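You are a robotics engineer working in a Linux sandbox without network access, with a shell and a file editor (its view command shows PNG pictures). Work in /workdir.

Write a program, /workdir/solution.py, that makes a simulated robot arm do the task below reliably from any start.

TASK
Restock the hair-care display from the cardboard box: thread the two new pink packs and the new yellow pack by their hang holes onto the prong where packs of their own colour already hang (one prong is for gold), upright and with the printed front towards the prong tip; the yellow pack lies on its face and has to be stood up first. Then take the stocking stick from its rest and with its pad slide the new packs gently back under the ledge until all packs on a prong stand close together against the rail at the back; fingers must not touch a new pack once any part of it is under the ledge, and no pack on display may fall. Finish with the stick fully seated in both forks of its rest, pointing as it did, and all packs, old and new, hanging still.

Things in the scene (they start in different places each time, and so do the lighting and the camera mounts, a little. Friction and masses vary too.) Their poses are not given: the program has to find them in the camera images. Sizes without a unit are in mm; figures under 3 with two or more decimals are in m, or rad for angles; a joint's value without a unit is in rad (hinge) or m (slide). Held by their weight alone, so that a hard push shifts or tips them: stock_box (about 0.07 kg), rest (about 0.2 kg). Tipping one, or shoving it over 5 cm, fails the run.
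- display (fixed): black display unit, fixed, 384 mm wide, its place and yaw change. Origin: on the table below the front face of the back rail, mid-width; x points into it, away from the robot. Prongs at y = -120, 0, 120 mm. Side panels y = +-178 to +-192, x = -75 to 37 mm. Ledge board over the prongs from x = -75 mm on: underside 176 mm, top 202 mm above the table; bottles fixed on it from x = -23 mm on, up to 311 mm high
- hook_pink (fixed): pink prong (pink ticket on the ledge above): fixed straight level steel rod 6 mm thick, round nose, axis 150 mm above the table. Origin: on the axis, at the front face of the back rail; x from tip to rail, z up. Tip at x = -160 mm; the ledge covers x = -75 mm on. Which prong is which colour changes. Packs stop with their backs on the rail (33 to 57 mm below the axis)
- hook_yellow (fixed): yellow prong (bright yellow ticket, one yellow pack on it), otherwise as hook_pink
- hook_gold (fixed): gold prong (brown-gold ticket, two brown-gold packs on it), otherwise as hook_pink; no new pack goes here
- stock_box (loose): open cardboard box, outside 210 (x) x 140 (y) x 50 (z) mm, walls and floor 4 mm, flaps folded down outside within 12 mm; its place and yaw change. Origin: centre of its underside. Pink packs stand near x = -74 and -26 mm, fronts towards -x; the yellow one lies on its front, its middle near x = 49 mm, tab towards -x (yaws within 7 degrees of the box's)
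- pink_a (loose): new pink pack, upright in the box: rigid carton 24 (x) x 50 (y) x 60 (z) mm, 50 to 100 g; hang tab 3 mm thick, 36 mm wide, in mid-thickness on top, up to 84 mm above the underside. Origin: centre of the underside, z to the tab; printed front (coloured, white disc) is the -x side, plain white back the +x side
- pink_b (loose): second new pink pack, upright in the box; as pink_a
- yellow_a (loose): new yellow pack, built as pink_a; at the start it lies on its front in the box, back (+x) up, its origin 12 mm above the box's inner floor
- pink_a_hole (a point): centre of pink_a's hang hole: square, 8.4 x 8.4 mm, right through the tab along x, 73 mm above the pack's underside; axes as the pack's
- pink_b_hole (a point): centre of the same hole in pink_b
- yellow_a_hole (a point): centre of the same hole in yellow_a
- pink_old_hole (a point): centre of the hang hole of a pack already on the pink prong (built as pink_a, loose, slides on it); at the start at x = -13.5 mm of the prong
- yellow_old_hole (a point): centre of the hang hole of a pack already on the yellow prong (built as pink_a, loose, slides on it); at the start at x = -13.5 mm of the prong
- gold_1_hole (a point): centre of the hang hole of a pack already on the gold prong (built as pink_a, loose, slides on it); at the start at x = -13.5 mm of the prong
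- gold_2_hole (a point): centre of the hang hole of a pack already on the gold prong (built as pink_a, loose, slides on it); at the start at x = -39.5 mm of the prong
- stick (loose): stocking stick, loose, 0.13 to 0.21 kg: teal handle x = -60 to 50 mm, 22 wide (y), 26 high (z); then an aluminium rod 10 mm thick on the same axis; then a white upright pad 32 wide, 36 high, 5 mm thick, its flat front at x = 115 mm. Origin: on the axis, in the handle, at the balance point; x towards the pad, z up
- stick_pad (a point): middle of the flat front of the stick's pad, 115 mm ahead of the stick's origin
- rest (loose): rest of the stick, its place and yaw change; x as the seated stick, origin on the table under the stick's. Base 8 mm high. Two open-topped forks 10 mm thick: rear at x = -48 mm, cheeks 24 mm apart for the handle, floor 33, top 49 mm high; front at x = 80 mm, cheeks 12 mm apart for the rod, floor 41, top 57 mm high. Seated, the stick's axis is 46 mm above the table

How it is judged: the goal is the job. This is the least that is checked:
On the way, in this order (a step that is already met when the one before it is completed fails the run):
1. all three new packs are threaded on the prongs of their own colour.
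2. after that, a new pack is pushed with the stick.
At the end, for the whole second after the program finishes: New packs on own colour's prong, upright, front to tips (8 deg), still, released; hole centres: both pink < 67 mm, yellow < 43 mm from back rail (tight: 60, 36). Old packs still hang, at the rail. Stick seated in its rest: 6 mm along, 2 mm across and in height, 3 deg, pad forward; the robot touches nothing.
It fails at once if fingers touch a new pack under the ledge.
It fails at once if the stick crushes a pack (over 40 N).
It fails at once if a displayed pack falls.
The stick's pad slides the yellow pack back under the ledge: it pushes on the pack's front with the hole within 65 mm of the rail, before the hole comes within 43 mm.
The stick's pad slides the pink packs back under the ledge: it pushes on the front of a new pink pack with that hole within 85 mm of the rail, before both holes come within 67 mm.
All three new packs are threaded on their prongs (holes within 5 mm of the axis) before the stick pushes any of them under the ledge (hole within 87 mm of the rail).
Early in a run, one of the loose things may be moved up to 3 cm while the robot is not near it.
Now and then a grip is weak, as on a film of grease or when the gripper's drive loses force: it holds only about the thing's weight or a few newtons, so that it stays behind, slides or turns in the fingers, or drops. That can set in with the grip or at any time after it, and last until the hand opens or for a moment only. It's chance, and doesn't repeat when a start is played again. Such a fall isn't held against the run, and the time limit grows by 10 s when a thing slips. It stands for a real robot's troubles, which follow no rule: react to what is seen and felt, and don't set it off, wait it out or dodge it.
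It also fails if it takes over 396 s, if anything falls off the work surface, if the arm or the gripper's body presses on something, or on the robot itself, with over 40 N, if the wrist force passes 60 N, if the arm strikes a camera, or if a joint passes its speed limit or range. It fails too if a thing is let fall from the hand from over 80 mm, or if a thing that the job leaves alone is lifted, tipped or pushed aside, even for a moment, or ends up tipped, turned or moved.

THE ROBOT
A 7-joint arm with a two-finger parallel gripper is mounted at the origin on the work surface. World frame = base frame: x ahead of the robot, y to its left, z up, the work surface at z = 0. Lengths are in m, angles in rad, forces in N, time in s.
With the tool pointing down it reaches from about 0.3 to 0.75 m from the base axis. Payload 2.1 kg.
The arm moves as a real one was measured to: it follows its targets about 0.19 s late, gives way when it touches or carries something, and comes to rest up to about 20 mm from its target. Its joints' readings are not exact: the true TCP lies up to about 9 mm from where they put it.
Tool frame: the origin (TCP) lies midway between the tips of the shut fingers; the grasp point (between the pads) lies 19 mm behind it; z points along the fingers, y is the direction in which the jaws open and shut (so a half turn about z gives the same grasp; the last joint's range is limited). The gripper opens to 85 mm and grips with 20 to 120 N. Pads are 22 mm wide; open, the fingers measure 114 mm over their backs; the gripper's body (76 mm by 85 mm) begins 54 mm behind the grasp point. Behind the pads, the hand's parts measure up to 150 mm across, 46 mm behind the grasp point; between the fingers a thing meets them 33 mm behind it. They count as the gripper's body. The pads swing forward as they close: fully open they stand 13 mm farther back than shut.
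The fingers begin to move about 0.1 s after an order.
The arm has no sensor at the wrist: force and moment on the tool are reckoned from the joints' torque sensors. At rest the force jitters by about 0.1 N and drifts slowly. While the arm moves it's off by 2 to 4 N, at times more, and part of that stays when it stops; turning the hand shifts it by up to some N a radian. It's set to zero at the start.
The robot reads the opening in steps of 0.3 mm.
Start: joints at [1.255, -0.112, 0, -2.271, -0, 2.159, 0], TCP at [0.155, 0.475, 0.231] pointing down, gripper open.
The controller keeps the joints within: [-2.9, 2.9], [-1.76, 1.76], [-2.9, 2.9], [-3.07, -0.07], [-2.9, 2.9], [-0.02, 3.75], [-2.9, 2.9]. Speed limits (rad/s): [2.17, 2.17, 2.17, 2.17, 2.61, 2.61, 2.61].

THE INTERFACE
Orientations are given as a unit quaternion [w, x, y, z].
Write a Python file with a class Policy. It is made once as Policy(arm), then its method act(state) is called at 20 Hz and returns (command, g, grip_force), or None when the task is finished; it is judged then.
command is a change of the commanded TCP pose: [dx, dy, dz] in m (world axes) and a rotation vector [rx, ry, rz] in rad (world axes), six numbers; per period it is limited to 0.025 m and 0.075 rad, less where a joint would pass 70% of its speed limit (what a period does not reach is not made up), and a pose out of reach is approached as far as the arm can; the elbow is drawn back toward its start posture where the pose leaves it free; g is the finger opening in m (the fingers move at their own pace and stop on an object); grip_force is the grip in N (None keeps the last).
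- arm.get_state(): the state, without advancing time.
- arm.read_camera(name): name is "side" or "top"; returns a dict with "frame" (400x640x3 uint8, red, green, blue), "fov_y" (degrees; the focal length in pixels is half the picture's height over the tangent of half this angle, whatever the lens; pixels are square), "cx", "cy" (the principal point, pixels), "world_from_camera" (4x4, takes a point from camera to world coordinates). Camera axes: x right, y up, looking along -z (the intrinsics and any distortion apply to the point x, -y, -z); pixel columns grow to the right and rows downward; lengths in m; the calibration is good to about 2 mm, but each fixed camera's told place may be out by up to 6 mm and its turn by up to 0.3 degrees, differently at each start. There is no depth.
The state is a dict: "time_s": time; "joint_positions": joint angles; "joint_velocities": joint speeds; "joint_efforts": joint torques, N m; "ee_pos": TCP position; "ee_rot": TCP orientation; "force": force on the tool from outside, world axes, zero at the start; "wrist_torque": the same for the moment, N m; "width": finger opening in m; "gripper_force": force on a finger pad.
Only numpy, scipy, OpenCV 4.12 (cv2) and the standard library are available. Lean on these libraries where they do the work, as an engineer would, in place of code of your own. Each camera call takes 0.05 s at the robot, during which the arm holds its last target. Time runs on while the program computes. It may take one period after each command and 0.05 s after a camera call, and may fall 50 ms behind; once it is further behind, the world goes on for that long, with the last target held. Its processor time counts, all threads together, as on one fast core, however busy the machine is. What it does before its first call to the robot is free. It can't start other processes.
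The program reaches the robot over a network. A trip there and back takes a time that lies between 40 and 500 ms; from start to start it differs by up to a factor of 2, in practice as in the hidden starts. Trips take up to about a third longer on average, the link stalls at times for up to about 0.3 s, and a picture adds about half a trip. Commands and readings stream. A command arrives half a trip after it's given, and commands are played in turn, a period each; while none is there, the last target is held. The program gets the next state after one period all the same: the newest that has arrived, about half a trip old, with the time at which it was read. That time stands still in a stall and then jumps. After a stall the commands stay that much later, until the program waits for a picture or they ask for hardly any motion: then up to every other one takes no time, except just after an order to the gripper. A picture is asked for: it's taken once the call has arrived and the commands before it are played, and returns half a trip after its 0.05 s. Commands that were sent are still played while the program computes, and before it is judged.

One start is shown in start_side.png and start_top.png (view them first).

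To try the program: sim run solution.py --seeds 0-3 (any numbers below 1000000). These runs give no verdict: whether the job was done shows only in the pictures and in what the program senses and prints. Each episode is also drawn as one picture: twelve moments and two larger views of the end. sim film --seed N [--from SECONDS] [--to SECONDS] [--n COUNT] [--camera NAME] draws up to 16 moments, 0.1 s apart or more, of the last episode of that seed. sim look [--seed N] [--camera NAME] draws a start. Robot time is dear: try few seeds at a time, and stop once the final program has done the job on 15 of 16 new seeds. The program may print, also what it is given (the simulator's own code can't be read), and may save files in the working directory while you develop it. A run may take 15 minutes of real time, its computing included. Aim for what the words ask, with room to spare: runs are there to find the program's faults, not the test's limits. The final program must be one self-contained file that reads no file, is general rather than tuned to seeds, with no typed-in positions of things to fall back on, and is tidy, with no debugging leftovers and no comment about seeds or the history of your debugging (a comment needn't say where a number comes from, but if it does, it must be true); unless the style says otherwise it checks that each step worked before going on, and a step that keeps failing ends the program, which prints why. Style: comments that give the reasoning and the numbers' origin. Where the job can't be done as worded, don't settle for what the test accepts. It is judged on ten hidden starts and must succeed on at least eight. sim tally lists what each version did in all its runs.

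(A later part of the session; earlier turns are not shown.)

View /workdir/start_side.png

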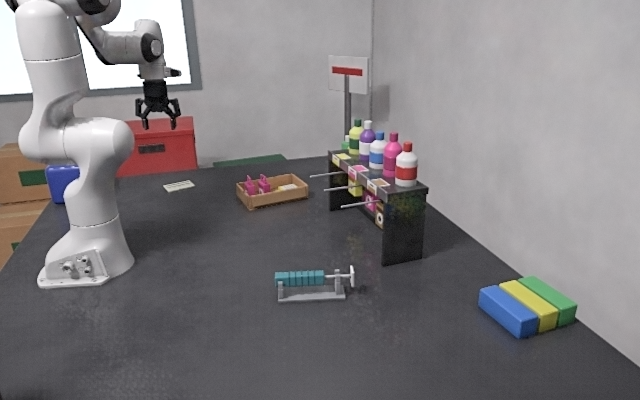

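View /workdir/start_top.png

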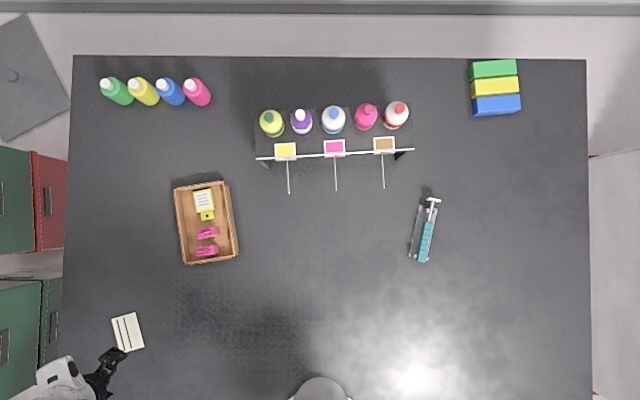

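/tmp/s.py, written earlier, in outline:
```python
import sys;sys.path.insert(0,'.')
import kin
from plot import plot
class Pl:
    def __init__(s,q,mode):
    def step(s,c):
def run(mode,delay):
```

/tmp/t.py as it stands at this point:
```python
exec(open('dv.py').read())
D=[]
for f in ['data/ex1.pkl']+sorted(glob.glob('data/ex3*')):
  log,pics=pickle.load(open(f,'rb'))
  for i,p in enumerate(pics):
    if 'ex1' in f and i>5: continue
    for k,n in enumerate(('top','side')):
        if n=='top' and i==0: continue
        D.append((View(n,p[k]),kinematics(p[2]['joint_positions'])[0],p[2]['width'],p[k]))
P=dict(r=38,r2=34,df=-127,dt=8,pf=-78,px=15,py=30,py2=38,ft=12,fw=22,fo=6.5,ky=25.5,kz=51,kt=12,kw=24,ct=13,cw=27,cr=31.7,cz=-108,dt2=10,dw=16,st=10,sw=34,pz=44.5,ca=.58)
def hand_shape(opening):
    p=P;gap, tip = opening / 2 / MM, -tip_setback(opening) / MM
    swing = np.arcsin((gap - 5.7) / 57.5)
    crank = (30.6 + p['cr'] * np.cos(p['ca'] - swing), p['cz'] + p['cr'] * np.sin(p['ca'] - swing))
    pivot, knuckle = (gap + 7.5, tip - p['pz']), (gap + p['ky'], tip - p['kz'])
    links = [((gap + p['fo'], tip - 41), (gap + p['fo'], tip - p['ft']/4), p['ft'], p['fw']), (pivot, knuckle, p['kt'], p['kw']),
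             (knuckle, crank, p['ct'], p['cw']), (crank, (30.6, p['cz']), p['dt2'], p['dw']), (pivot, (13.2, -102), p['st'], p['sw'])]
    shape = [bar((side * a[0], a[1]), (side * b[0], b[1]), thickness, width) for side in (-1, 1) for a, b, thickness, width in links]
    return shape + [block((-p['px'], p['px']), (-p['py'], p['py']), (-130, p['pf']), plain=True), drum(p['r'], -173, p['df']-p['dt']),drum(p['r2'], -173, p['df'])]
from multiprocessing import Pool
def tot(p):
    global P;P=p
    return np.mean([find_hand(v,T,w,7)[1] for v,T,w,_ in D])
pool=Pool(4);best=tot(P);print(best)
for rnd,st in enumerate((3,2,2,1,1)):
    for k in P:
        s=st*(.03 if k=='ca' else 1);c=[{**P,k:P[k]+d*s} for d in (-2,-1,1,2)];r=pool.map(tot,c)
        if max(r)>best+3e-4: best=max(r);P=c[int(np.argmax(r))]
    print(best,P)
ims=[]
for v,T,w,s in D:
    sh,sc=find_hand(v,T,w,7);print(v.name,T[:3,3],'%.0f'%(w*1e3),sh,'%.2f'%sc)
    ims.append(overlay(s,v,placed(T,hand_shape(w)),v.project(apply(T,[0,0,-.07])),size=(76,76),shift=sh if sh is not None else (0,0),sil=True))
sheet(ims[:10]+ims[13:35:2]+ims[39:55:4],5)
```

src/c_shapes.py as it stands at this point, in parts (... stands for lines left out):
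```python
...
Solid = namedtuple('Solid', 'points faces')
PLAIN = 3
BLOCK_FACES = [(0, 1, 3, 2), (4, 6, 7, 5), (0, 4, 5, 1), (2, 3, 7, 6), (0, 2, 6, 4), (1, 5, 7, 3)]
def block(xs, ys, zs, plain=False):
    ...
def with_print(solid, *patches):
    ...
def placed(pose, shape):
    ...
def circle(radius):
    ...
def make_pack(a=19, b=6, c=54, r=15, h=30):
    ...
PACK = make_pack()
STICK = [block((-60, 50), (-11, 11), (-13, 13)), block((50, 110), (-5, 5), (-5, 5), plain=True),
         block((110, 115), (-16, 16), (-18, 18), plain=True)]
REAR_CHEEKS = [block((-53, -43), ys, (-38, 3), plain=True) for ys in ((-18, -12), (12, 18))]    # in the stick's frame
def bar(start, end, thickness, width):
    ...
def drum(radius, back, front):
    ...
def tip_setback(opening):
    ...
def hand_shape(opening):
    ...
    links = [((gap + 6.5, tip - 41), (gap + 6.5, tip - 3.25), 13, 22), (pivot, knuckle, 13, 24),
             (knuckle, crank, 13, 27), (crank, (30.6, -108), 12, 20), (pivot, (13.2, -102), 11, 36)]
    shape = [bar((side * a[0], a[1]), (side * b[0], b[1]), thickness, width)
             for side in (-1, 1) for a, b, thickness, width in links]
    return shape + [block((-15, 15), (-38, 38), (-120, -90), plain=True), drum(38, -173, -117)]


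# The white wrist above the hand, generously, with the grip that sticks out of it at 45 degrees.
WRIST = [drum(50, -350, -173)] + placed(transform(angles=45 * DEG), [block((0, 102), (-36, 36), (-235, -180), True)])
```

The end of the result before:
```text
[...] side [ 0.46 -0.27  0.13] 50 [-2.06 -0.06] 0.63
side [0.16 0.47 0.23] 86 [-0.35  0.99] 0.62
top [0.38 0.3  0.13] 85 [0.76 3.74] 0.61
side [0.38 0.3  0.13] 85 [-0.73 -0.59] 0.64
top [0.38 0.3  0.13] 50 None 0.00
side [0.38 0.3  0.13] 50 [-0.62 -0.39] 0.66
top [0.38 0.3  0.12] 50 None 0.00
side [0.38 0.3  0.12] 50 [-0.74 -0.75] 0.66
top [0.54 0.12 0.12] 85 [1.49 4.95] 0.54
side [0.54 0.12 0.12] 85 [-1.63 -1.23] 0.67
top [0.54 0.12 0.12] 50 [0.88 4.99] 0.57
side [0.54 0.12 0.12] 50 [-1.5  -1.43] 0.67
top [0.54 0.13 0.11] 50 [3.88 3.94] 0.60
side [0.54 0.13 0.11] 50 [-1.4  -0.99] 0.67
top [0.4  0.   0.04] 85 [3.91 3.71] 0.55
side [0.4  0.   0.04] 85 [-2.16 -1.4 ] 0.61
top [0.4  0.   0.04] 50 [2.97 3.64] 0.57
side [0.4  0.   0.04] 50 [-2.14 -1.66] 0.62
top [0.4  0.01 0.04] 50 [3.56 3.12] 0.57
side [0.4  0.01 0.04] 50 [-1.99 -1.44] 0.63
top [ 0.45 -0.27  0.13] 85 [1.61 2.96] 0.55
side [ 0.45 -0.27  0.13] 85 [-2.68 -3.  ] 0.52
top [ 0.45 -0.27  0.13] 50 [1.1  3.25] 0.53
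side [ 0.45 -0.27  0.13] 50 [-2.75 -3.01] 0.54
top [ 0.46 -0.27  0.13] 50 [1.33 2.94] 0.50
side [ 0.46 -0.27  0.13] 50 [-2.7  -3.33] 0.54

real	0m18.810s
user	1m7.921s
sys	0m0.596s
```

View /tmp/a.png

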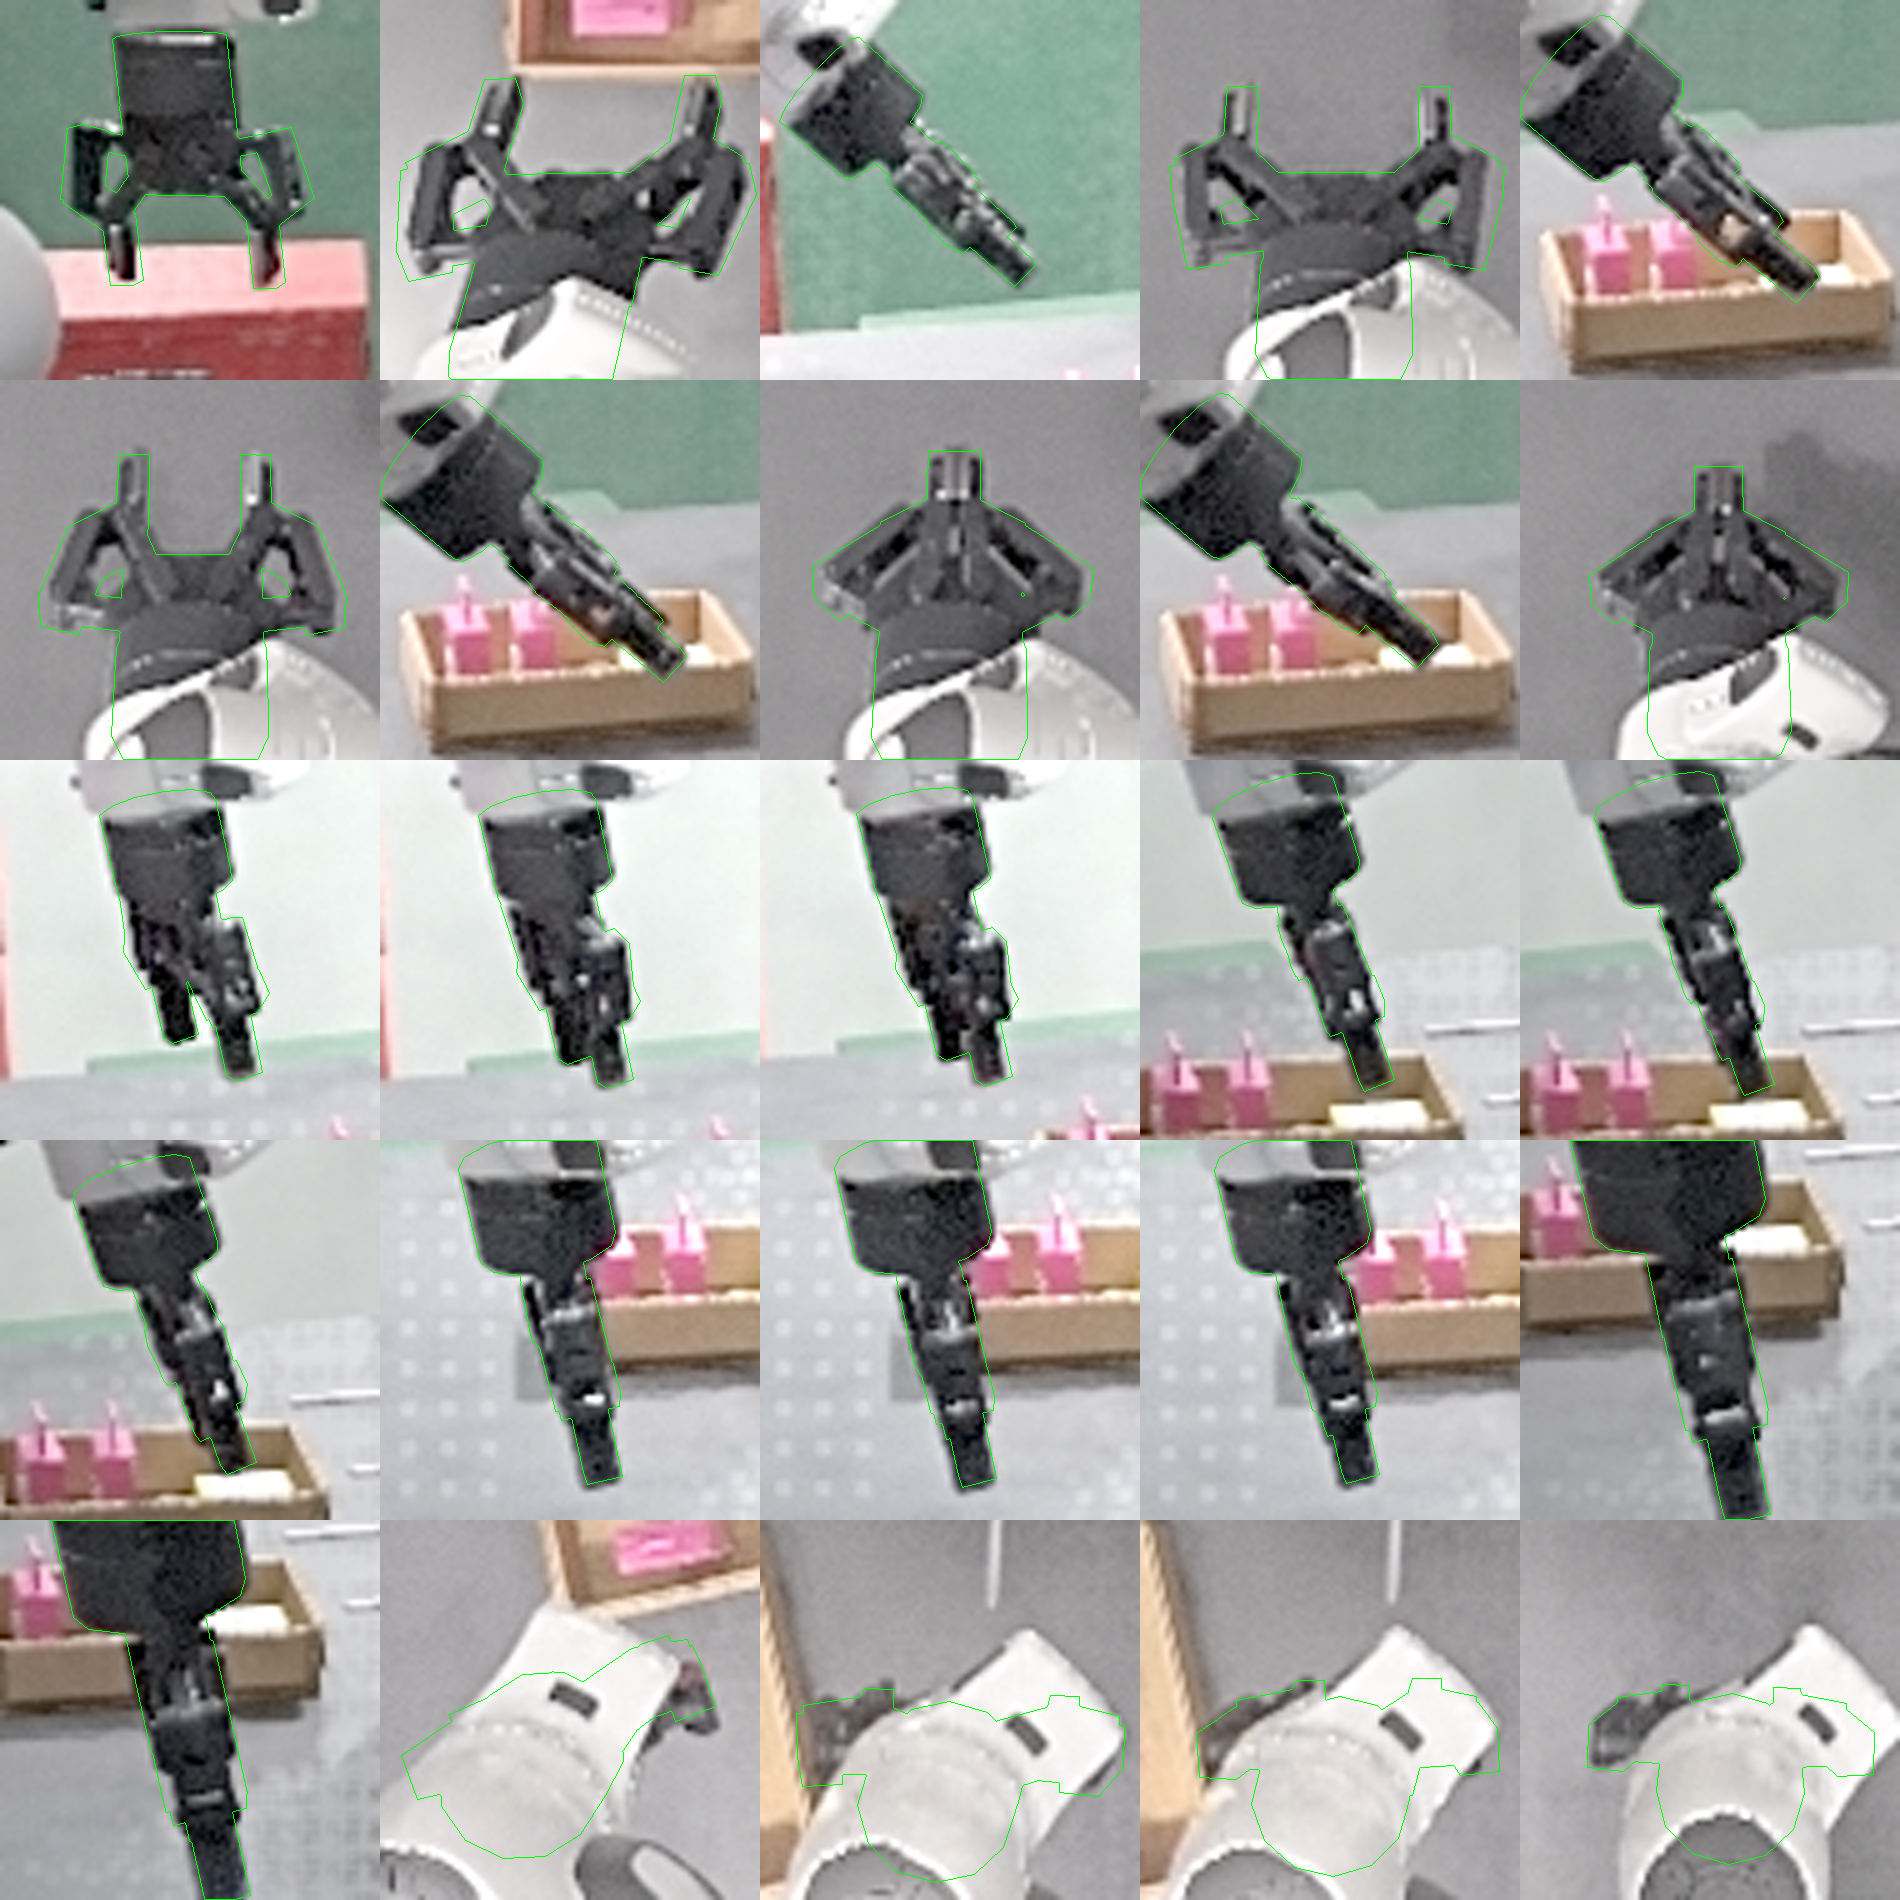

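```bash
cd /workdir; python3 - <<'E'
s=open('src/c_shapes.py').read()
a=s.index('    crank = (30.6');b=s.index('# The white wrist')
s=s[:a]+'''    crank = (30.6 + 31.7 * np.cos(0.55 - swing), -105 + 31.7 * np.sin(0.55 - swing))
    pivot, knuckle = (gap + 7.5, tip - 44.5), (gap + 25.5, tip - 55)
    links = [((gap + 6, tip - 41), (gap + 6, tip - 3.5), 14, 19), (pivot, knuckle, 14, 28),
             (knuckle, crank, 14, 23), (crank, (30.6, -105), 10, 13), (pivot, (13.2, -102), 9, 33)]
    shape = [bar((side * a[0], a[1]), (side * b[0], b[1]), thickness, width)
             for side in (-1, 1) for a, b, thickness, width in links]
    return shape + [block((-12, 12), (-32, 32), (-130, -74), plain=True), drum(35.5, -173, -123)]


'''+s[b:]
open('src/c_shapes.py','w').write(s)
E
cat > src/e_find.py <<'E'
# -------------------------------------------------------------------------------- finding things

PRONG_SPACING, PRONG_HEIGHT, PRONG_TIP = 120 * MM, 150 * MM, -160 * MM
TICKET_X, TICKET_Z = -57 * MM, 203 * MM     # middle of a ticket on the ledge; x measured against the prong tips
BOX_FLOOR, BOX_HEIGHT, BOX_INSIDE = 4 * MM, 50 * MM, np.array([101, 66]) * MM
SEATED_HEIGHT = 46 * MM


def find_tickets(top):
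    """Pixels of the three tickets, from the display's right (-y) to its left, and their colours."""
    def candidates(colour, level):
        for pixels in top.blobs(colour, level, 60):
            spot = top.at_height(pixels, TICKET_Z)
            sides = sorted(cv2.minAreaRect(np.float32(spot[:, :2]))[1])
            if 15 * MM < sides[0] < 33 * MM and 30 * MM < sides[1] < 52 * MM:   # a ticket's colour is about 40 x 24 mm
                left, upper = pixels.min(axis=0).astype(int) - 3
                right, lower = pixels.max(axis=0).astype(int) + 4
                patch = crop(top.tint(colour), (left, upper, right, lower))
                moments = cv2.moments(np.clip(patch / patch.max(), 0.25, 0.7) - 0.25)
                yield np.array([left + moments['m10'] / moments['m00'], upper + moments['m01'] / moments['m00']])

    best, least = None, 8 * MM
    yellows, golds = list(candidates('yellow', 16)), list(candidates('brown', 15))
    for pink in candidates('pink', 22):
        for yellow in yellows:
            for gold in golds:
                row = sorted(zip((pink, yellow, gold), ('pink', 'yellow', 'gold')),
                             key=lambda ticket: top.at_height(ticket[0], TICKET_Z)[1])
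                a, b, c = (top.at_height(pixel, TICKET_Z) for pixel, _ in row)
                error = np.linalg.norm(a + c - 2 * b) + abs(np.linalg.norm(c - a) - 2 * PRONG_SPACING)
                if error < least:
                    best, least = row, error
    if best is None:
        raise Retry('the three tickets of the display are not to be seen')
    return np.array([pixel for pixel, _ in best]), [colour for _, colour in best]


def find_box(top):
    """Pose of the stock box, x along its length, from the outline of its cardboard."""
    for pixels in top.blobs('brown', 12, 1500):
        # The outline is the rim on the far side and the foot on the near side: take a height between.
        centre, sides, angle = cv2.minAreaRect(np.float32(top.at_height(pixels, 0.03)[:, :2]))
        if abs(max(sides) - 0.225) < 0.025 and abs(min(sides) - 0.16) < 0.025:
            yaw = angle * DEG + (np.pi / 2 if sides[0] < sides[1] else 0)
            return transform([*centre, 0], 'z', wrap(2 * yaw) / 2)
    raise Retry('the stock box is not to be seen')


def find_stick(top, height):
    """Pose of the stick where it lies level with its axis at that height."""
    blobs = top.blobs('teal', 9, 150)
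    for pixels in blobs:
        centre, sides, angle = cv2.minAreaRect(np.float32(top.at_height(pixels, height)[:, :2]))
        if abs(max(sides) - 0.113) < 0.015 and min(sides) < 0.045:
            yaw = angle * DEG + (np.pi / 2 if sides[0] < sides[1] else 0)
            middle = np.array([*centre, height])

            def whiteness(way):     # of the place where the pad would be
                across = np.outer(np.linspace(-12, 12, 7) * MM, ahead(way + np.pi / 2))
                lines = [top.project(middle + ahead(way) * reach * MM + across) for reach in range(108, 128, 2)]
                levels = [cv2.remap(top.brightness, np.float32([line]), None, cv2.INTER_LINEAR).mean() for line in lines]
                return max(levels) - min(levels)

            yaw = wrap(max(yaw, yaw + np.pi, key=whiteness))
            start = transform(middle + 5 * MM * ahead(yaw), 'z', yaw)   # the origin is 5 mm ahead of the handle's middle
            fit = fit_shape([top], 'teal', STICK, start, flat_motions(1 * DEG))
            if fit.score > 0.85:
                return fit.pose
    raise Retry('the stick is not to be seen')


E
cat > /tmp/t.py <<'E'
exec(open('dv.py').read())
from scipy.ndimage import map_coordinates
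ims=[];ims2=[]
for f in sorted(glob.glob('data/g_*.pkl')):
    d=pickle.load(open(f,'rb'));top=View('top',d['top'][0]);side=View('side',d['side'][0]);t=time.time()
    px,cols=find_tickets(top);P=top.at_height(px,TICKET_Z);yaw=heading(P[2]-P[0])-np.pi/2
    Dp=transform(P.mean(0)*[1,1,0]-TICKET_X*ahead(yaw),'z',yaw)
    o=[]
    for y in (-.12,0,.12):
        xs=np.arange(-180,-95,.5)*MM;ys=np.arange(-10,10.1,.25)*MM
        u=top.project(apply(Dp,np.stack(np.broadcast_arrays(xs[:,None],y+ys[None],.15),-1)));I=map_coordinates(top.brightness,[u[...,1],u[...,0]],order=3)
        I-=np.median(I,axis=1,keepdims=True);pr=np.clip(I[50:110].mean(0),0,None);yc=(pr*ys).sum()/pr.sum();al=I[:,abs(ys-yc)<.002].mean(1);tip=xs[np.argmax(al>.5*np.median(al[60:120]))]
        o+=[tip*1e3,yc*1e3]
    B=find_box(top);S=find_stick(top,.046)
    print(cols,Dp[:2,3]*1e3,'%.1f'%(yaw/DEG),'sp %.1f'%(np.linalg.norm(P[2]-P[0])*1e3),np.array(o),'box',B[:2,3]*1e3,'%.1f'%(heading(B[:,0])/DEG),'stick',S[:2,3]*1e3,'%.1f'%(heading(S[:,0])/DEG),'%.2f'%(time.time()-t))
    sol=[]
    for col in ('pink','yellow'):
        for b in top.blobs(col,12 if col=='yellow' else 22,50):
            c=top.at_height(b.mean(0),.05 if col=='pink' else .02);l=apply(np.linalg.inv(B),c)
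            if (abs(l[:2])<BOX_INSIDE).all():
                by=heading(B[:,0]);t=time.time()
                st=transform([*c[:2],.004],'z',by) if col=='pink' else transform([*(c+.05*ahead(by))[:2],.016],'ZY',[by,-np.pi/2])
                r=fit_shape([top],col,PACK,st,flat_motions(3*DEG));r=fit_shape([top],col,PACK,r.pose,flat_motions(3*DEG));sol+=placed(r.pose,PACK)
                L=np.linalg.inv(B)@r.pose;print('    ',col,len(b),L[:3,3]*1e3,'%.1f'%(heading(L[:,1])/DEG-90),'%.3f'%r.score,'%.2f'%(time.time()-t))
    r=fit_shape([side],'teal',STICK,S,np.array([[MM,0,0,0,0,0],[0,0,MM,0,0,0]]),hiding=placed(S,REAR_CHEEKS));print('     stick side',(r.pose-S)[:3,3]*1e3,r.score)
    ims.append(overlay(d['top'][0],top,sol+placed(B,[block((-101,101),(-66,66),(49,50))]),top.project(B[:3,3]),size=(76,96),z=4))
    ims2.append(overlay(d['top'][0],top,placed(S,STICK),top.project(apply(S,[.025,0,0])),size=(76,96),z=4))
sheet(ims+ims2,6)
E
export OMP_NUM_THREADS=1 OPENBLAS_NUM_THREADS=1; time python3 /tmp/t.py
```

View /tmp/a.png

```text
['yellow', 'gold', 'pink'] [751.61 -17.58] 2.8 sp 238.8 [-158.5     0.51 -159.5     0.55 -158.      0.82] box [517.92 288.28] -11.0 stick [ 470.81 -300.35] 7.4 0.06
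     pink 220 [-68.63  -4.34   4.  ] -1.6 0.968 0.01
     pink 201 [-23.38   6.77   4.  ] 5.1 0.985 0.02
     yellow 287 [94.16 -1.33 16.  ] 0.9 0.963 0.02
     stick side [-9.64  0.   -2.65] 0.9678376076507069
['gold', 'yellow', 'pink'] [725.81 -26.37] 0.9 sp 239.3 [-159.     -0.49 -158.5    -0.15 -157.5     0.63] box [518.97 282.53] -5.8 stick [ 455.62 -295.15] 6.3 0.05
     pink 197 [-68.88   6.71   4.  ] 5.8 0.991 0.02
     pink 189 [-21.63   5.77   4.  ] 0.1 0.993 0.01
     yellow 264 [94.41  8.37 16.  ] 2.4 0.932 0.02
     stick side [-1.24  0.   -1.38] 0.9710464066357998
['gold', 'pink', 'yellow'] [719.62  -5.28] -4.7 sp 239.5 [-160.     -0.13 -161.      0.07 -159.5    -0.03] box [480.73 280.85] -8.5 stick [ 452.33 -278.89] -12.8 0.05
     pink 213 [-68.81  -2.51   4.  ] -3.7 0.943 0.01
     pink 204 [-25.67   1.94   4.  ] 3.3 0.979 0.01
     yellow 279 [91.96 -5.76 16.  ] 2.3 0.962 0.02
     stick side [5.96 0.   3.52] 0.9759951122798616
['yellow', 'pink', 'gold'] [742.12  16.41] -2.5 sp 238.8 [-160.5     0.72 -159.      0.54 -160.      0.47] box [489.3  286.61] 8.5 stick [ 479.29 -311.98] -4.2 0.06
     pink 204 [-72.63  -5.82   4.  ] -0.2 0.995 0.01
     pink 188 [-21.28  -3.9    4.  ] 3.7 0.995 0.01
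     yellow 283 [92.96  0.88 16.  ] -2.8 0.931 0.02
     stick side [1.55 0.   0.11] 0.9806935013196876
['pink', 'yellow', 'gold'] [734.92 -16.86] -1.1 sp 239.8 [-160.5    -0.96 -159.     -0.75 -160.5    -0.49] box [512.63 298.51] 13.9 stick [ 455.46 -322.77] 9.0 0.05
     pink 203 [-73.63   7.37   4.  ] -2.9 0.993 0.01
     pink 179 [-20.66  -7.12   4.  ] 5.1 0.992 0.01
     yellow 234 [96.11 -6.75 16.  ] 1.5 0.936 0.02
     stick side [1.36 0.   4.26] 0.9791360621240155
['gold', 'yellow', 'pink'] [736.94  21.09] -2.6 sp 239.4 [-158.5     0.78 -158.5     0.7  -158.5     0.69] box [502.26 283.14] -13.9 stick [ 453.34 -285.3 ] -2.5 0.05
     pink 200 [-68.59  -4.1    4.  ] 5.3 0.988 0.01
     pink 194 [-23.59   6.78   4.  ] 1.8 0.992 0.01
     yellow 273 [90.   2.3 16. ] 1.8 0.925 0.03
     stick side [-4.73  0.    2.19] 0.9773265000120048
['yellow', 'pink', 'gold'] [743.69 -20.22] -5.2 sp 239.5 [-159.5     0.17 -160.      0.27 -159.      0.61] box [511.2  307.81] -0.4 stick [ 480.07 -270.6 ] 10.9 0.05
     pink 246 [-68.15   9.6    4.  ] 0.8 0.949 0.02
     pink 219 [-25.07   3.84   4.  ] -1.7 0.970 0.01
     yellow 322 [95.4  -3.97 16.  ] -2.7 0.966 0.02
     stick side [-3.87  0.   -3.48] 0.9770802874539098
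['pink', 'gold', 'yellow'] [730.97  35.2 ] 4.7 sp 238.7 [-160.      0.72 -158.      0.6  -159.5     0.57] box [495.38 337.39] 1.0 stick [ 465.49 -262.09] 9.1 0.05
     pink 209 [-24.22  -2.2    4.  ] -0.9 0.985 0.01
     pink 203 [-72.07  -4.92   4.  ] 2.3 0.976 0.02
     yellow 303 [92.8   5.67 16.  ] 2.0 0.969 0.02
     stick side [ 5.88  0.   -3.93] 0.8864884037648596
['pink', 'gold', 'yellow'] [742.4   -5.13] -4.7 sp 238.4 [-158.      0.02 -160.      0.05 -160.     -0.7 ] box [494.75 289.51] -0.3 stick [ 448.19 -273.64] 11.7 0.05
     pink 215 [-70.49   0.31   4.  ] 2.6 0.991 0.01
     pink 205 [-21.61  -4.85   4.  ] -1.3 0.991 0.02
     yellow 256 [91.24 -4.22 16.  ] 1.7 0.953 0.02
     stick side [ 3.75  0.   -3.88] 0.9789127715989293
['pink', 'yellow', 'gold'] [731.86  26.06] 2.8 sp 239.6 [-160.5    -0.35 -160.5    -0.11 -160.5     0.17] box [483.19 276.19] -1.2 stick [ 449.44 -295.22] 2.0 0.05
     pink 231 [-70.53   7.74   4.  ] 7.2 0.979 0.01
     pink 213 [-22.73  10.24   4.  ] -0.3 0.988 0.01
     yellow 326 [93.51  5.97 16.  ] -0.5 0.944 0.02
     stick side [-0.37  0.   -4.49] 0.9829105131736474
['pink', 'yellow', 'gold'] [747.16 -26.42] -3.9 sp 239.0 [-160.5    -0.2  -159.5    -0.18 -159.5    -0.4 ] box [479.5  282.69] -7.4 stick [ 445.71 -272.62] 8.7 0.05
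     pink 169 [-26.9   -3.25   4.  ] 0.3 0.989 0.01
     pink 157 [-73.37   4.05   4.  ] 4.2 0.968 0.01
     yellow 238 [93.32 -0.38 16.  ] -2.3 0.956 0.02
     stick side [-1.41  0.    5.17] 0.9746907623464975
['pink', 'yellow', 'gold'] [736.01 -18.17] -4.3 sp 240.3 [-158.5     0.42 -159.5     0.78 -158.5     1.41] box [520.87 314.61] 0.7 stick [ 443.35 -276.69] 11.7 0.05
     pink 220 [-71.16   8.78   4.  ] 6.0 0.987 0.01
     pink 207 [-23.35   7.46   4.  ] 3.5 0.992 0.02
     yellow 288 [91.62  1.11 16.  ] -2.3 0.943 0.02
     stick side [-4.7   0.    4.09] 0.9771776376000554

real	0m2.190s
user	0m2.100s
sys	0m0.048s
```

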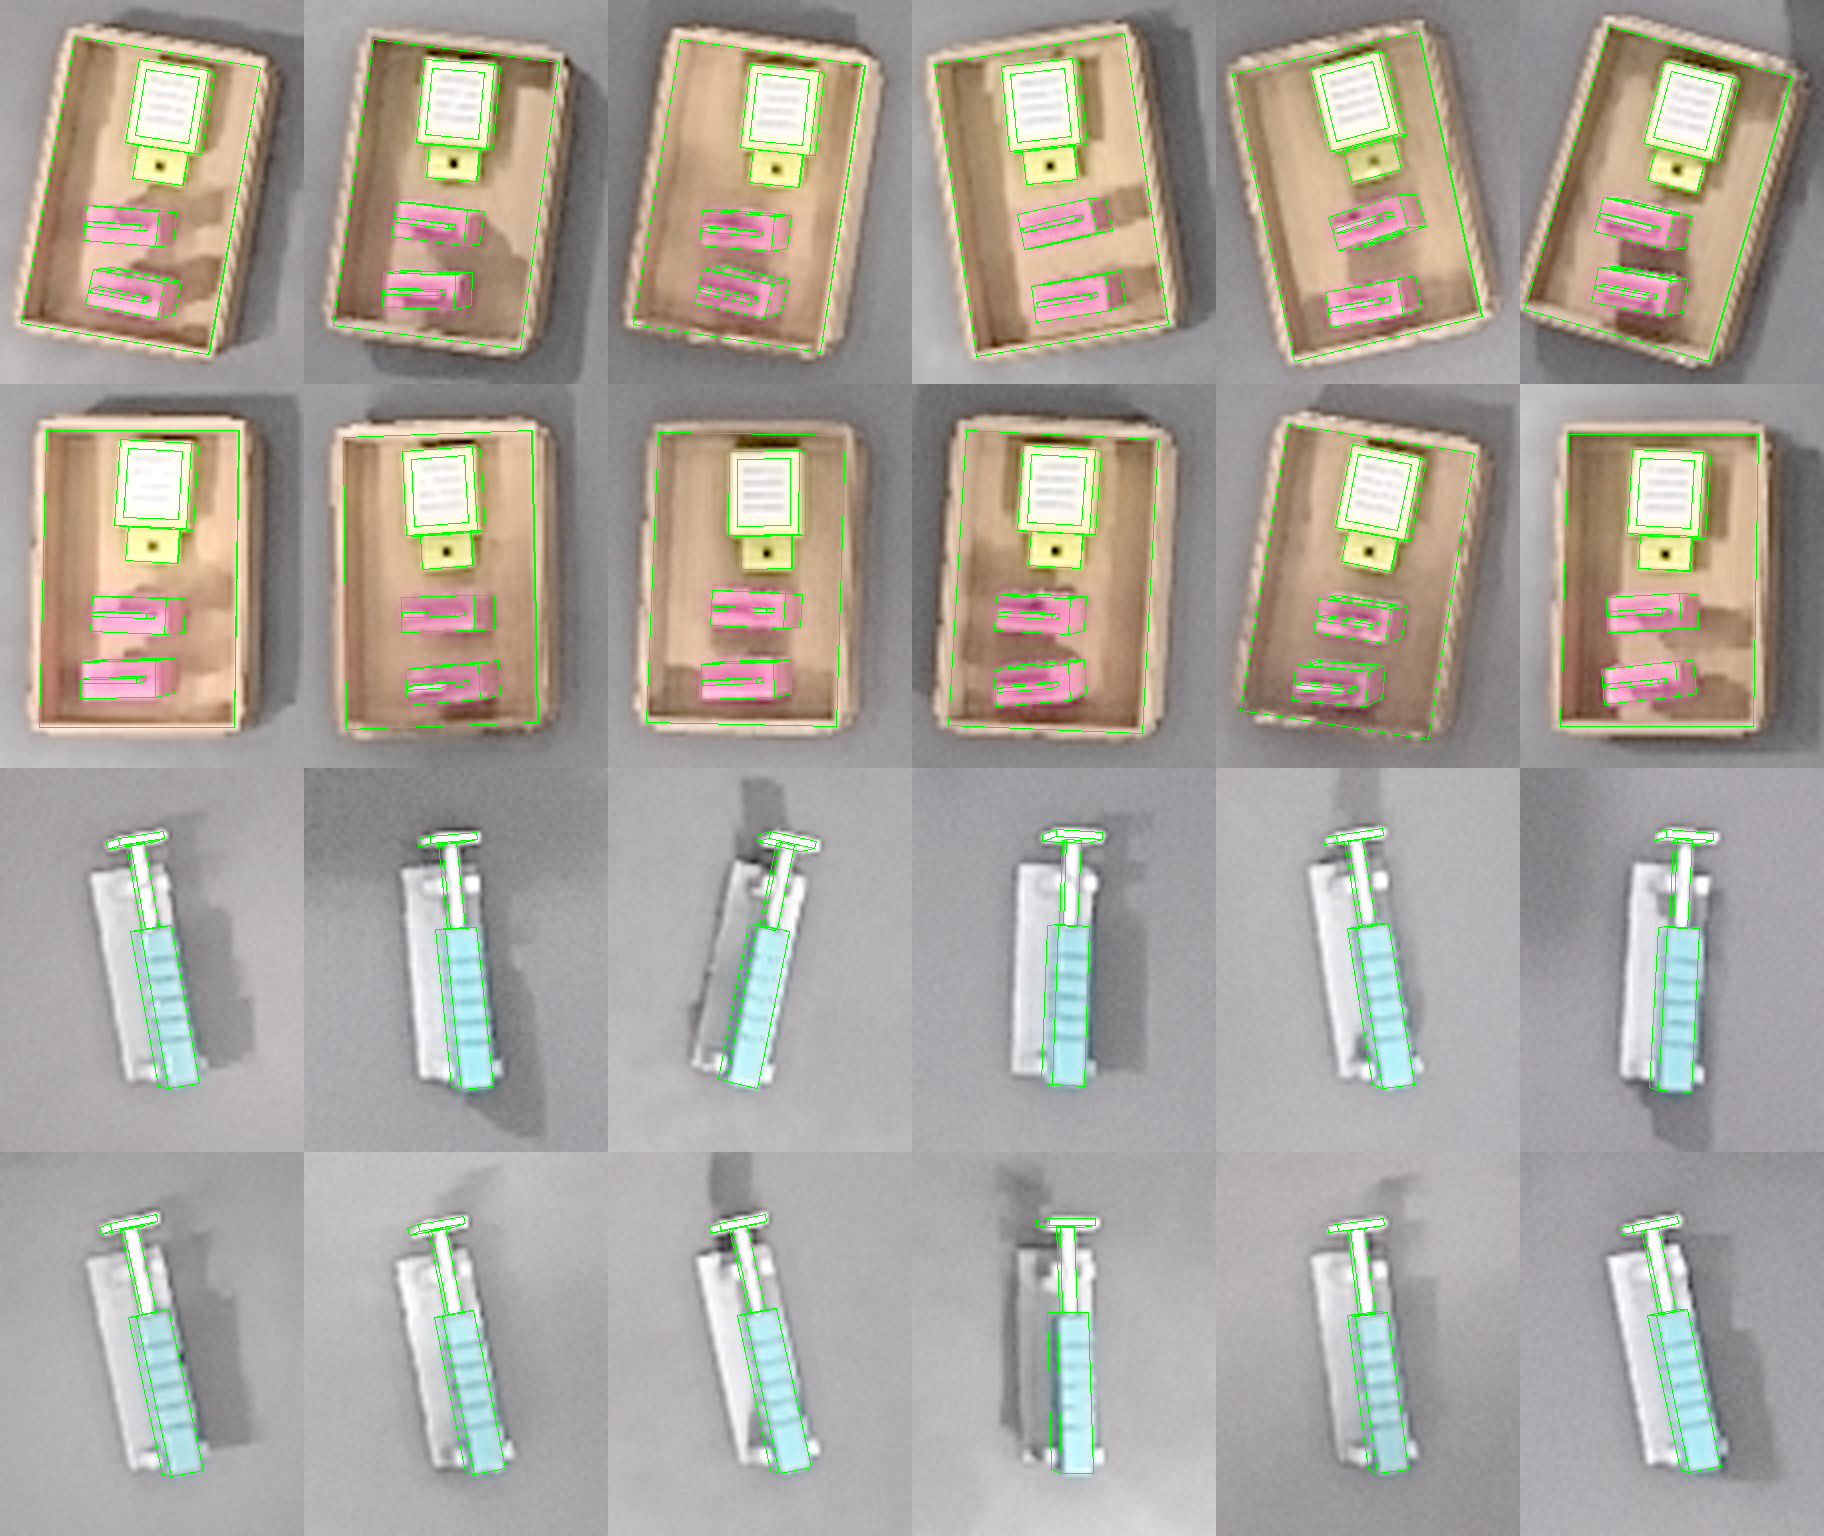

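```bash
cd /workdir; sed -i 's/^TICKET_X, TICKET_Z = .*/TICKET_X, TICKET_Z = -57.5 * MM, 202 * MM   # middle of a ticket on the ledge; x was measured against the prong tips/' src/e_find.py
cat > src/f_calib.py <<'E'
# ----------------------------------------------------------------------------------- calibration

class Calibration:
    """Kalman filter for what is constant but unknown: camera errors, joint errors, the display's pose.

    Cameras and joints are each off by up to a centimetre, too much for the grasps. Every sighting of
    the hand, every thing seen by both cameras and every touch ties them closer together.
    """
    PARTS = {'top': slice(0, 6), 'side': slice(6, 12), 'joints': slice(12, 19), 'display': slice(19, 22)}

    def __init__(self):
        # Spreads are about half the task's bounds: 6 mm and 0.3 degrees for a camera, 9 mm at the TCP.
        camera = [3.5 * MM] * 3 + [0.17 * DEG] * 3
        self.values = np.zeros(22)
        self.covariance = np.diag(np.square(camera * 2 + [0.006] * 7 + [0.05, 0.05, 0.1]))

    def camera(self, view, values=None):
        return displaced(view.told, self._part(view.name, values))

    def hand(self, joints, values=None):
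        return kinematics(joints + self._part('joints', values))[0]

    def display(self, values=None):
        x, y, yaw = self._part('display', values)
        return transform([x, y, 0], 'z', yaw)

    def _part(self, name, values):
        return (self.values if values is None else values)[self.PARTS[name]]

    def learn(self, misfit, noise):
        """Takes in a measurement that makes misfit(values) zero, unless it is wildly unlikely."""
        error = np.atleast_1d(misfit(self.values))
        slopes = np.transpose([(misfit(self.values + step) - error) / 1e-4 for step in np.eye(22) * 1e-4])
        weight = np.linalg.inv(slopes @ self.covariance @ slopes.T + noise ** 2 * np.eye(len(error)))
        DBG('  learn', error / noise, error @ weight @ error)
        if error @ weight @ error > 30:
            return False
        gain = self.covariance @ slopes.T @ weight
        self.values = self.values - gain @ error
        self.covariance = self.covariance - gain @ slopes @ self.covariance
        return True

    def saw_tickets(self, top, pixels):
        right, middle, left = top.at_height(pixels, TICKET_Z)
        yaw = heading(left - right) - np.pi / 2
        self.values[self.PARTS['display']] = *(middle - TICKET_X * ahead(yaw))[:2], yaw
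        places = [(TICKET_X, i * PRONG_SPACING, TICKET_Z) for i in (-1, 0, 1)]
        self.learn(lambda v: (top.project(apply(self.display(v), places), self.camera(top, v)) - pixels).ravel(), 0.3)

    def saw_hand(self, view, joints, opening):
        view.pose = self.camera(view)
        shift, match = find_hand(view, self.hand(joints), opening)
        DBG('hand', view.name, shift, match)
        if match < 0.3:         # true matches score 0.4 to 0.7
            return False
        middle = (0, 0, -0.07)
        pixel = view.project(apply(self.hand(joints), middle)) + shift
        learnt = self.learn(lambda v: view.project(apply(self.hand(joints, v), middle), self.camera(view, v)) - pixel, 0.5)
        view.pose = self.camera(view)
        return learnt

    def saw_twice(self, top, top_point, side, side_point):
        """One point of known height, as each camera put it."""
        above, beside = top.project(top_point), side.project(side_point)
        self.learn(lambda v: side.project(top.at_height(above, top_point[2], self.camera(top, v)),
                                          self.camera(side, v)) - beside, 0.4)

    def pinched_prong(self, joints, y):
        """The fingers were shut on the prong at the display's `y`."""
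        return self.learn(lambda v: apply(np.linalg.inv(self.display(v)), self.hand(joints, v)[:3, 3])[1] - y, 0.7 * MM)


E
cat > src/g_robot.py <<'E'
# ---------------------------------------------------------------------------------------- motion

ALL_FREE, NONE_FREE = np.eye(3), np.zeros((3, 3))


def across(direction):
    return np.eye(3) - np.outer(direction, direction)


def shifted(stance, shift):
    return stance + np.r_[shift, 0, 0]


def stance_of(pose):
    """Inverse of tool() for a pose with level jaws."""
    yaw = wrap(heading(pose[:3, 1]) + np.pi / 2)
    return np.r_[pose[:3, 3], yaw, np.arctan2(pose[:3, 2] @ ahead(yaw), -pose[2, 2])]


class Robot:
    """Moves, in calibrated world coordinates. Each is a generator that yields one command a period."""

    def __init__(self, arm, state):
        self.arm, self.state = arm, state
        self.calibration = Calibration()
        self.servo = Servo(state['joint_positions'])
        self.stance = stance_of(self.pose)          # where the hand is wanted
        self.opening, self.grip_force = 0.085, 20.
        self.held_width = None                      # of the thing in the fingers, if there is one
        self.forces = deque([np.array(state['force'])] * 24, 24)

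    @property
    def joints(self):
        return np.array(self.state['joint_positions'])

    @property
    def pose(self):
        return self.calibration.hand(self.joints)

    def look(self, name):
        view = View(name, self.arm.read_camera(name))
        view.pose = self.calibration.camera(view)
        self.state = self.arm.get_state()
        return view

    def tick(self, free=ALL_FREE):
        # The controller works in the joints' own, slightly wrong, coordinates.
        meant = self.servo.joints
        wanted = displaced(tool(self.stance), difference(kinematics(meant)[0], self.calibration.hand(meant)))
        self.state = yield self.servo.command(wanted, kinematics(self.joints)[0], free), self.opening, self.grip_force
        self.forces.append(np.array(self.state['force']))
        if self.held_width and self.state['width'] < self.held_width - 6 * MM:
            self.held_width = None
            raise Retry('it slipped out of the fingers')

    def wait(self, seconds, free=ALL_FREE):
        for _ in range(round(seconds / PERIOD)):
            yield from self.tick(free)

    def move(self, goal, speed=0.16, free=ALL_FREE):
        """Goes straight to a stance, starting and stopping gently; `speed` is the mean one."""
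        start, change = self.stance, goal - self.stance
        seconds = max(0.4, np.linalg.norm(change[:3]) / speed, np.linalg.norm(change[3:]) / 0.55)
        for share in np.linspace(0, 1, round(seconds / PERIOD) + 1)[1:]:
            self.stance = start + change * share ** 2 * (3 - 2 * share)
            yield from self.tick(free)

    def settle(self, within=1.5 * MM, patience=4.):
        """Waits until the hand has stayed that near its stance for a quarter of a second."""
        calm = 0
        for _ in range(round(patience / PERIOD)):
            yield from self.tick()
            error = difference(tool(self.stance), self.pose)
            calm = calm + 1 if np.linalg.norm(error[:3]) < within and np.linalg.norm(error[3:]) < within * 15 else 0
            if calm >= 5:
                return
        if np.linalg.norm(error[:3]) > 4 * MM:
            raise Retry('the arm does not come to its place')

    def feel(self, direction, distance, speed, limit=5., free=None):
        """Advances steadily until a force of `limit` resists; returns whether it did.

        The force reading wanders by a few N, so it is compared with its own level of a second ago. On
        a touch the stance is taken back to where the hand is, which takes the load off.
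        """
        start, steps = self.stance, int(np.ceil(distance / speed / PERIOD))
        free = across(direction) if free is None else free
        for i in range(1, steps + 12):              # the last periods let the arm catch up
            self.stance = shifted(start, direction * distance * min(1, i / steps))
            yield from self.tick(free)
            resistance = -np.array(self.forces) @ direction
            if resistance[-2:].min() - np.median(resistance[:10]) > limit:
                self.touch_joints = self.joints
                DBG('touch', resistance[-8:] - np.median(resistance[:10]))
                self.stance = shifted(self.stance, direction * ((self.pose[:3, 3] - self.stance[:3]) @ direction))
                return True
        return False

    def fingers(self, opening, force=None, free=ALL_FREE):
        """Orders an opening and waits until the fingers have got there or stopped on something."""
        self.opening, self.grip_force = opening, force or self.grip_force
        first, widths = self.state['width'], {}
        for _ in range(50):
            yield from self.tick(free)
            widths[self.state['time_s']] = self.state['width']      # by time, as a stalled link repeats a reading
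            last = list(widths.values())[-5:]
            started = abs(last[-1] - first) > MM or abs(first - opening) < 2 * MM
            if started and len(last) == 5 and np.ptp(last) < 0.4 * MM:
                break
        return self.state['width']


E
cat > rec.py <<'E'

# ---- development recorder
import pickle as _pk, os as _os
np.set_printoptions(precision=2,suppress=True,linewidth=200)
_T=[0.]
def DBG(*a): print('%.1f'%_T[0],*['%.2f'%x if isinstance(x,float) else x for x in a])
_P=Policy
class _Arm:
    def __init__(s,arm,o): s.arm=arm;s.o=o
    def get_state(s): return s.arm.get_state()
    def read_camera(s,n):
        c=s.arm.read_camera(n);r=getattr(s.o,'robot',None)
        s.o._pics.append((n,c,s.arm.get_state(),r.calibration.values.copy() if r else None));return c
class Policy(_P):
    def __init__(s,arm):
        s._pics=[];s._log=[];super().__init__(_Arm(arm,s))
    def _dump(s):
        _pk.dump((s._log,s._pics),open('data/run_%s.pkl'%_os.environ.get('X',open('seed.txt').read().strip()),'wb'))
    def act(s,st):
        _T[0]=st['time_s']
        try: r=super().act(st)
        except BaseException: s._dump();raise
        s._log.append((st,s.robot.stance.copy(),s.robot.calibration.values.copy(),s.robot.opening))
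        if r is None or len(s._log)%DUMP==0: s._dump()
        return r
DUMP=1000
E
cat > ex4_body.py <<'E'
class Policy:
    def __init__(s,arm): s.arm=arm;s.job=None
    def act(s,st):
        try:
            if s.job is None:
                s.robot=Robot(s.arm,st);s.job=s.run();return next(s.job)
            return s.job.send(st)
        except StopIteration: return None
    def show(s,st,ws=(.085,)):
        r=s.robot;yield from r.move(np.array(st)*[1,1,1,DEG,DEG]);yield from r.settle()
        for w in ws:
            yield from r.fingers(w)
            for n in ('top','side'):
                v=r.look(n);r.calibration.saw_hand(v,r.joints,r.state['width'])
    def run(s):
        r=s.robot;c=r.calibration;top=r.look('top');side=r.look('side')
        px,cols=find_tickets(top);c.saw_tickets(top,px);top.pose=c.camera(top)
        S=find_stick(top,.046);f=fit_shape([side],'teal',STICK,S,np.array([[MM,0,0,0,0,0],[0,0,MM,0,0,0]]),hiding=placed(S,REAR_CHEEKS))
        c.saw_twice(top,S[:3,3],side,f.pose[:3,3])
        yield from s.show([.33,.30,.13,90,-15],(.085,.04))
        yield from s.show([.42,.16,.14,20,28],(.085,.04))
        for y in (.12,-.12):
            for off in ((0,.004,-.004) if y>0 else (0,)):
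                D=c.display();a=D[:3,0];yaw=heading(a);r.opening=.036
                st=np.r_[apply(D,[PRONG_TIP+.014,y+off,.138]),yaw,12*DEG]
                yield from r.move(shifted(st,-a*.04));yield from r.settle(.003);yield from r.move(st,.05);yield from r.settle()
                for k in range(2):
                    if k==0: w=yield from r.fingers(0,20,across(D[:3,1]))
                    else:
                        r.stance=shifted(r.stance,D[:3,1]*((r.pose[:3,3]-r.stance[:3])@D[:3,1]));yield from r.wait(1,NONE_FREE)
                    DBG('pinch',off,r.state['width']*1e3,apply(np.linalg.inv(D),r.pose[:3,3])*1e3,r.state['force'],r.state['gripper_force'])
                q=r.joints
                yield from r.fingers(.036);yield from r.move(shifted(st,-a*.04),.06)
            c.pinched_prong(q,y)
        yield from r.move(np.array([.4,-.15,.15,-.5,0]))
        yield from s.show([.36,-.25,.13,-70,-15],(.085,.04))
        yield from s.show([.5,0,.05,0,12],(.04,))
        t=yield from r.feel(-UP,.08,.012);DBG('table',t,r.pose[:3,3]*1e3)
        yield from r.wait(1,NONE_FREE);DBG(r.pose[:3,3]*1e3);yield from r.move(shifted(r.stance,UP*.03))
        DBG(c.values*1e3)
E
cat > mk.sh <<'E'
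#!/bin/bash
# usage: mk.sh body seeds...   builds a recording copy and runs it
b=$1;shift
cat src/[a-g]_*.py $b rec.py > dev.py
for s in "$@"; do echo $s > seed.txt; sim run dev.py --seeds $s; done
E
chmod +x mk.sh; ./mk.sh ex4_body.py 6 8
```

```text
seed 6: ran (67.59 s, 0.07 s of it while the program computed)
  peaks (forces smoothed over 0.04 s; joint_speed as a share of its limit): {'wrist_N': 9.48, 'joint_speed': 0.47}
  printed:
    0.0   learn [-0.16  0.09  0.    0.   -0.1   0.09] 0.02
    0.0   learn [-1.71  4.53] 0.51
    5.9 hand top [1.35 3.79] 0.4784643
    5.9   learn [-2.7  -7.58] 3.74
    5.9 hand side [1.34 0.1 ] 0.6063708
    5.9   learn [-2.67 -0.21] 1.42
    8.0 hand top [0.5  0.01] 0.45490113
    8.0   learn [-1.   -0.03] 0.52
    8.0 hand side [0.3  0.04] 0.58071476
    8.0   learn [-0.61 -0.08] 0.21
    14.1 hand top [1.61 0.32] 0.5164961
    14.1   learn [-3.22 -0.64] 3.73
    14.1 hand side [ 0.04 -0.43] 0.64634305
    14.1   learn [-0.08  0.87] 0.47
    16.1 hand top [0.36 0.4 ] 0.5341419
    16.1   learn [-0.71 -0.8 ] 0.76
    16.1 hand side [ 0.04 -0.3 ] 0.6835955
    16.1   learn [-0.09  0.61] 0.27
    23.0 pinch 0 5.03 [-144.78  116.29  138.16] [ 0.56 -4.69  1.9 ] 22.64
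    24.1 pinch 0 5.03 [-144.76  116.21  138.15] [ 0.26 -3.47  2.77] 22.53
    29.1 pinch 0.00 5.03 [-146.07  116.3   137.11] [-0.27 -7.97  1.96] 23.59
    30.1 pinch 0.00 5.03 [-146.06  116.13  137.09] [ 0.33 -3.96  2.1 ] 23.16
    35.2 pinch -0.00 5.03 [-145.41  116.18  137.17] [ 1.94 -3.01  1.82] 24.19
    36.2 pinch -0.00 5.03 [-145.43  116.17  137.17] [ 2.83 -2.45  0.55] 24.08
    37.8   learn [-5.47] 3.49
    44.9 pinch 0 5.03 [-147.2  -124.06  138.64] [ 4.79 -6.17 -1.15] 24.81
    45.9 pinch 0 5.03 [-147.12 -124.16  138.66] [ 2.04 -3.6   0.71] 25.00
    47.5   learn [-5.94] 9.78
    52.5 hand top [-0.   -0.04] 0.2269319
    52.5 hand side [ 0.25 -1.88] 0.3675435
    52.5   learn [-0.49  3.76] 5.42
    54.5 hand top [-0.41 -0.22] 0.13594602
    54.5 hand side [ 0.36 -1.6 ] 0.3794361
    54.5   learn [-0.72  3.19] 6.59
    59.2 hand top None 0.00
    59.2 hand side [-0.37 -0.2 ] 0.60031
    59.2   learn [0.74 0.39] 0.57
    64.6 touch [ 0.    0.04  0.35  0.09 -0.35  2.74  6.65  6.36]
    64.6 table True [500.16  -0.02   4.62]
    65.6 [500.23  -0.08   4.86]
    66.0 [  1.96   3.3   -0.12   0.63  -0.75  -2.89   0.06  -2.88  -3.36   2.26  -0.82   2.03   0.53 -11.76   3.7  -12.29  10.85  -7.35   0.   738.25 -13.59 -22.38]
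seed 6 drawn, picture: /workdir/pics/film_17_6.png
1 run
seed 8: ran (66.83 s, 0.07 s of it while the program computed)
  peaks (forces smoothed over 0.04 s; joint_speed as a share of its limit): {'wrist_N': 9.54, 'joint_speed': 0.5}
  printed:
    0.0   learn [0.37 0.45 0.   0.   0.1  0.46] 0.19
    0.0   learn [ 0.39 -4.41] 0.46
    5.8 hand top [1.23 2.67] 0.30406052
    5.8   learn [-2.45 -5.33] 1.98
    5.8 hand side [0.77 0.49] 0.40499854
    5.8   learn [-1.54 -0.98] 0.76
    7.7 hand top [ 0.55 -0.13] 0.27546793
    7.7 hand side [0.23 0.08] 0.36945072
    7.7   learn [-0.47 -0.17] 0.14
    14.0 hand top [2.88 0.25] 0.53897625
    14.0   learn [-5.76 -0.5 ] 9.70
    14.0 hand side [-0.01 -0.29] 0.4480449
    14.0   learn [0.02 0.59] 0.21
    15.8 hand top [0.53 0.18] 0.52657
    15.8   learn [-1.06 -0.35] 0.74
    15.8 hand side [ 0.05 -0.3 ] 0.46975005
    15.8   learn [-0.1   0.61] 0.28
    22.6 pinch 0 5.03 [-145.09  118.63  138.05] [-1.7   4.17 -2.29] 24.44
    23.6 pinch 0 5.03 [-145.09  118.58  138.02] [-2.63  4.57 -0.27] 24.53
    28.6 pinch 0.00 5.03 [-145.96  118.64  136.89] [-2.01  3.13 -0.3 ] 23.91
    29.6 pinch 0.00 5.03 [-146.    118.51  136.84] [-2.26  4.88 -0.17] 23.70
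    34.6 pinch -0.00 5.03 [-145.83  118.49  137.11] [-1.47  5.14 -2.28] 23.73
    35.6 pinch -0.00 5.03 [-145.87  118.56  137.08] [-1.66  3.63 -1.47] 23.83
    37.0   learn [-2.06] 0.54
    44.2 pinch 0 5.03 [-146.64 -124.84  138.57] [ 3.38  3.4  -5.21] 24.58
    45.2 pinch 0 5.03 [-146.55 -124.96  138.59] [-0.46  6.07 -2.04] 24.88
    46.7   learn [-7.09] 13.48
    51.7 hand top [-1.33 -0.16] 0.21044607
    51.7 hand side [ 0.72 -1.53] 0.3912247
    51.7   learn [-1.45  3.06] 3.92
    53.5 hand top [-1.19 -0.09] 0.14112312
    53.5 hand side [ 0.14 -0.9 ] 0.45267588
    53.5   learn [-0.29  1.81] 2.06
    58.5 hand top None 0.00
    58.5 hand side [-0.18  0.31] 0.32804412
    58.5   learn [ 0.36 -0.62] 0.37
    63.8 touch [1.41 1.24 1.29 1.3  1.02 1.14 5.93 7.36]
    63.8 table True [500.31   0.06   4.93]
    64.8 [500.49  -0.08   5.22]
    65.2 [  0.98   2.67  -1.1   -0.16  -0.51  -1.5    0.54  -0.44   0.28   4.39  -1.47   0.43  -1.21  -9.37   0.98  -7.78  12.87  -6.75   0.   733.87  28.27  47.44]
seed 8 drawn, picture: /workdir/pics/film_18_8.png
1 run
```

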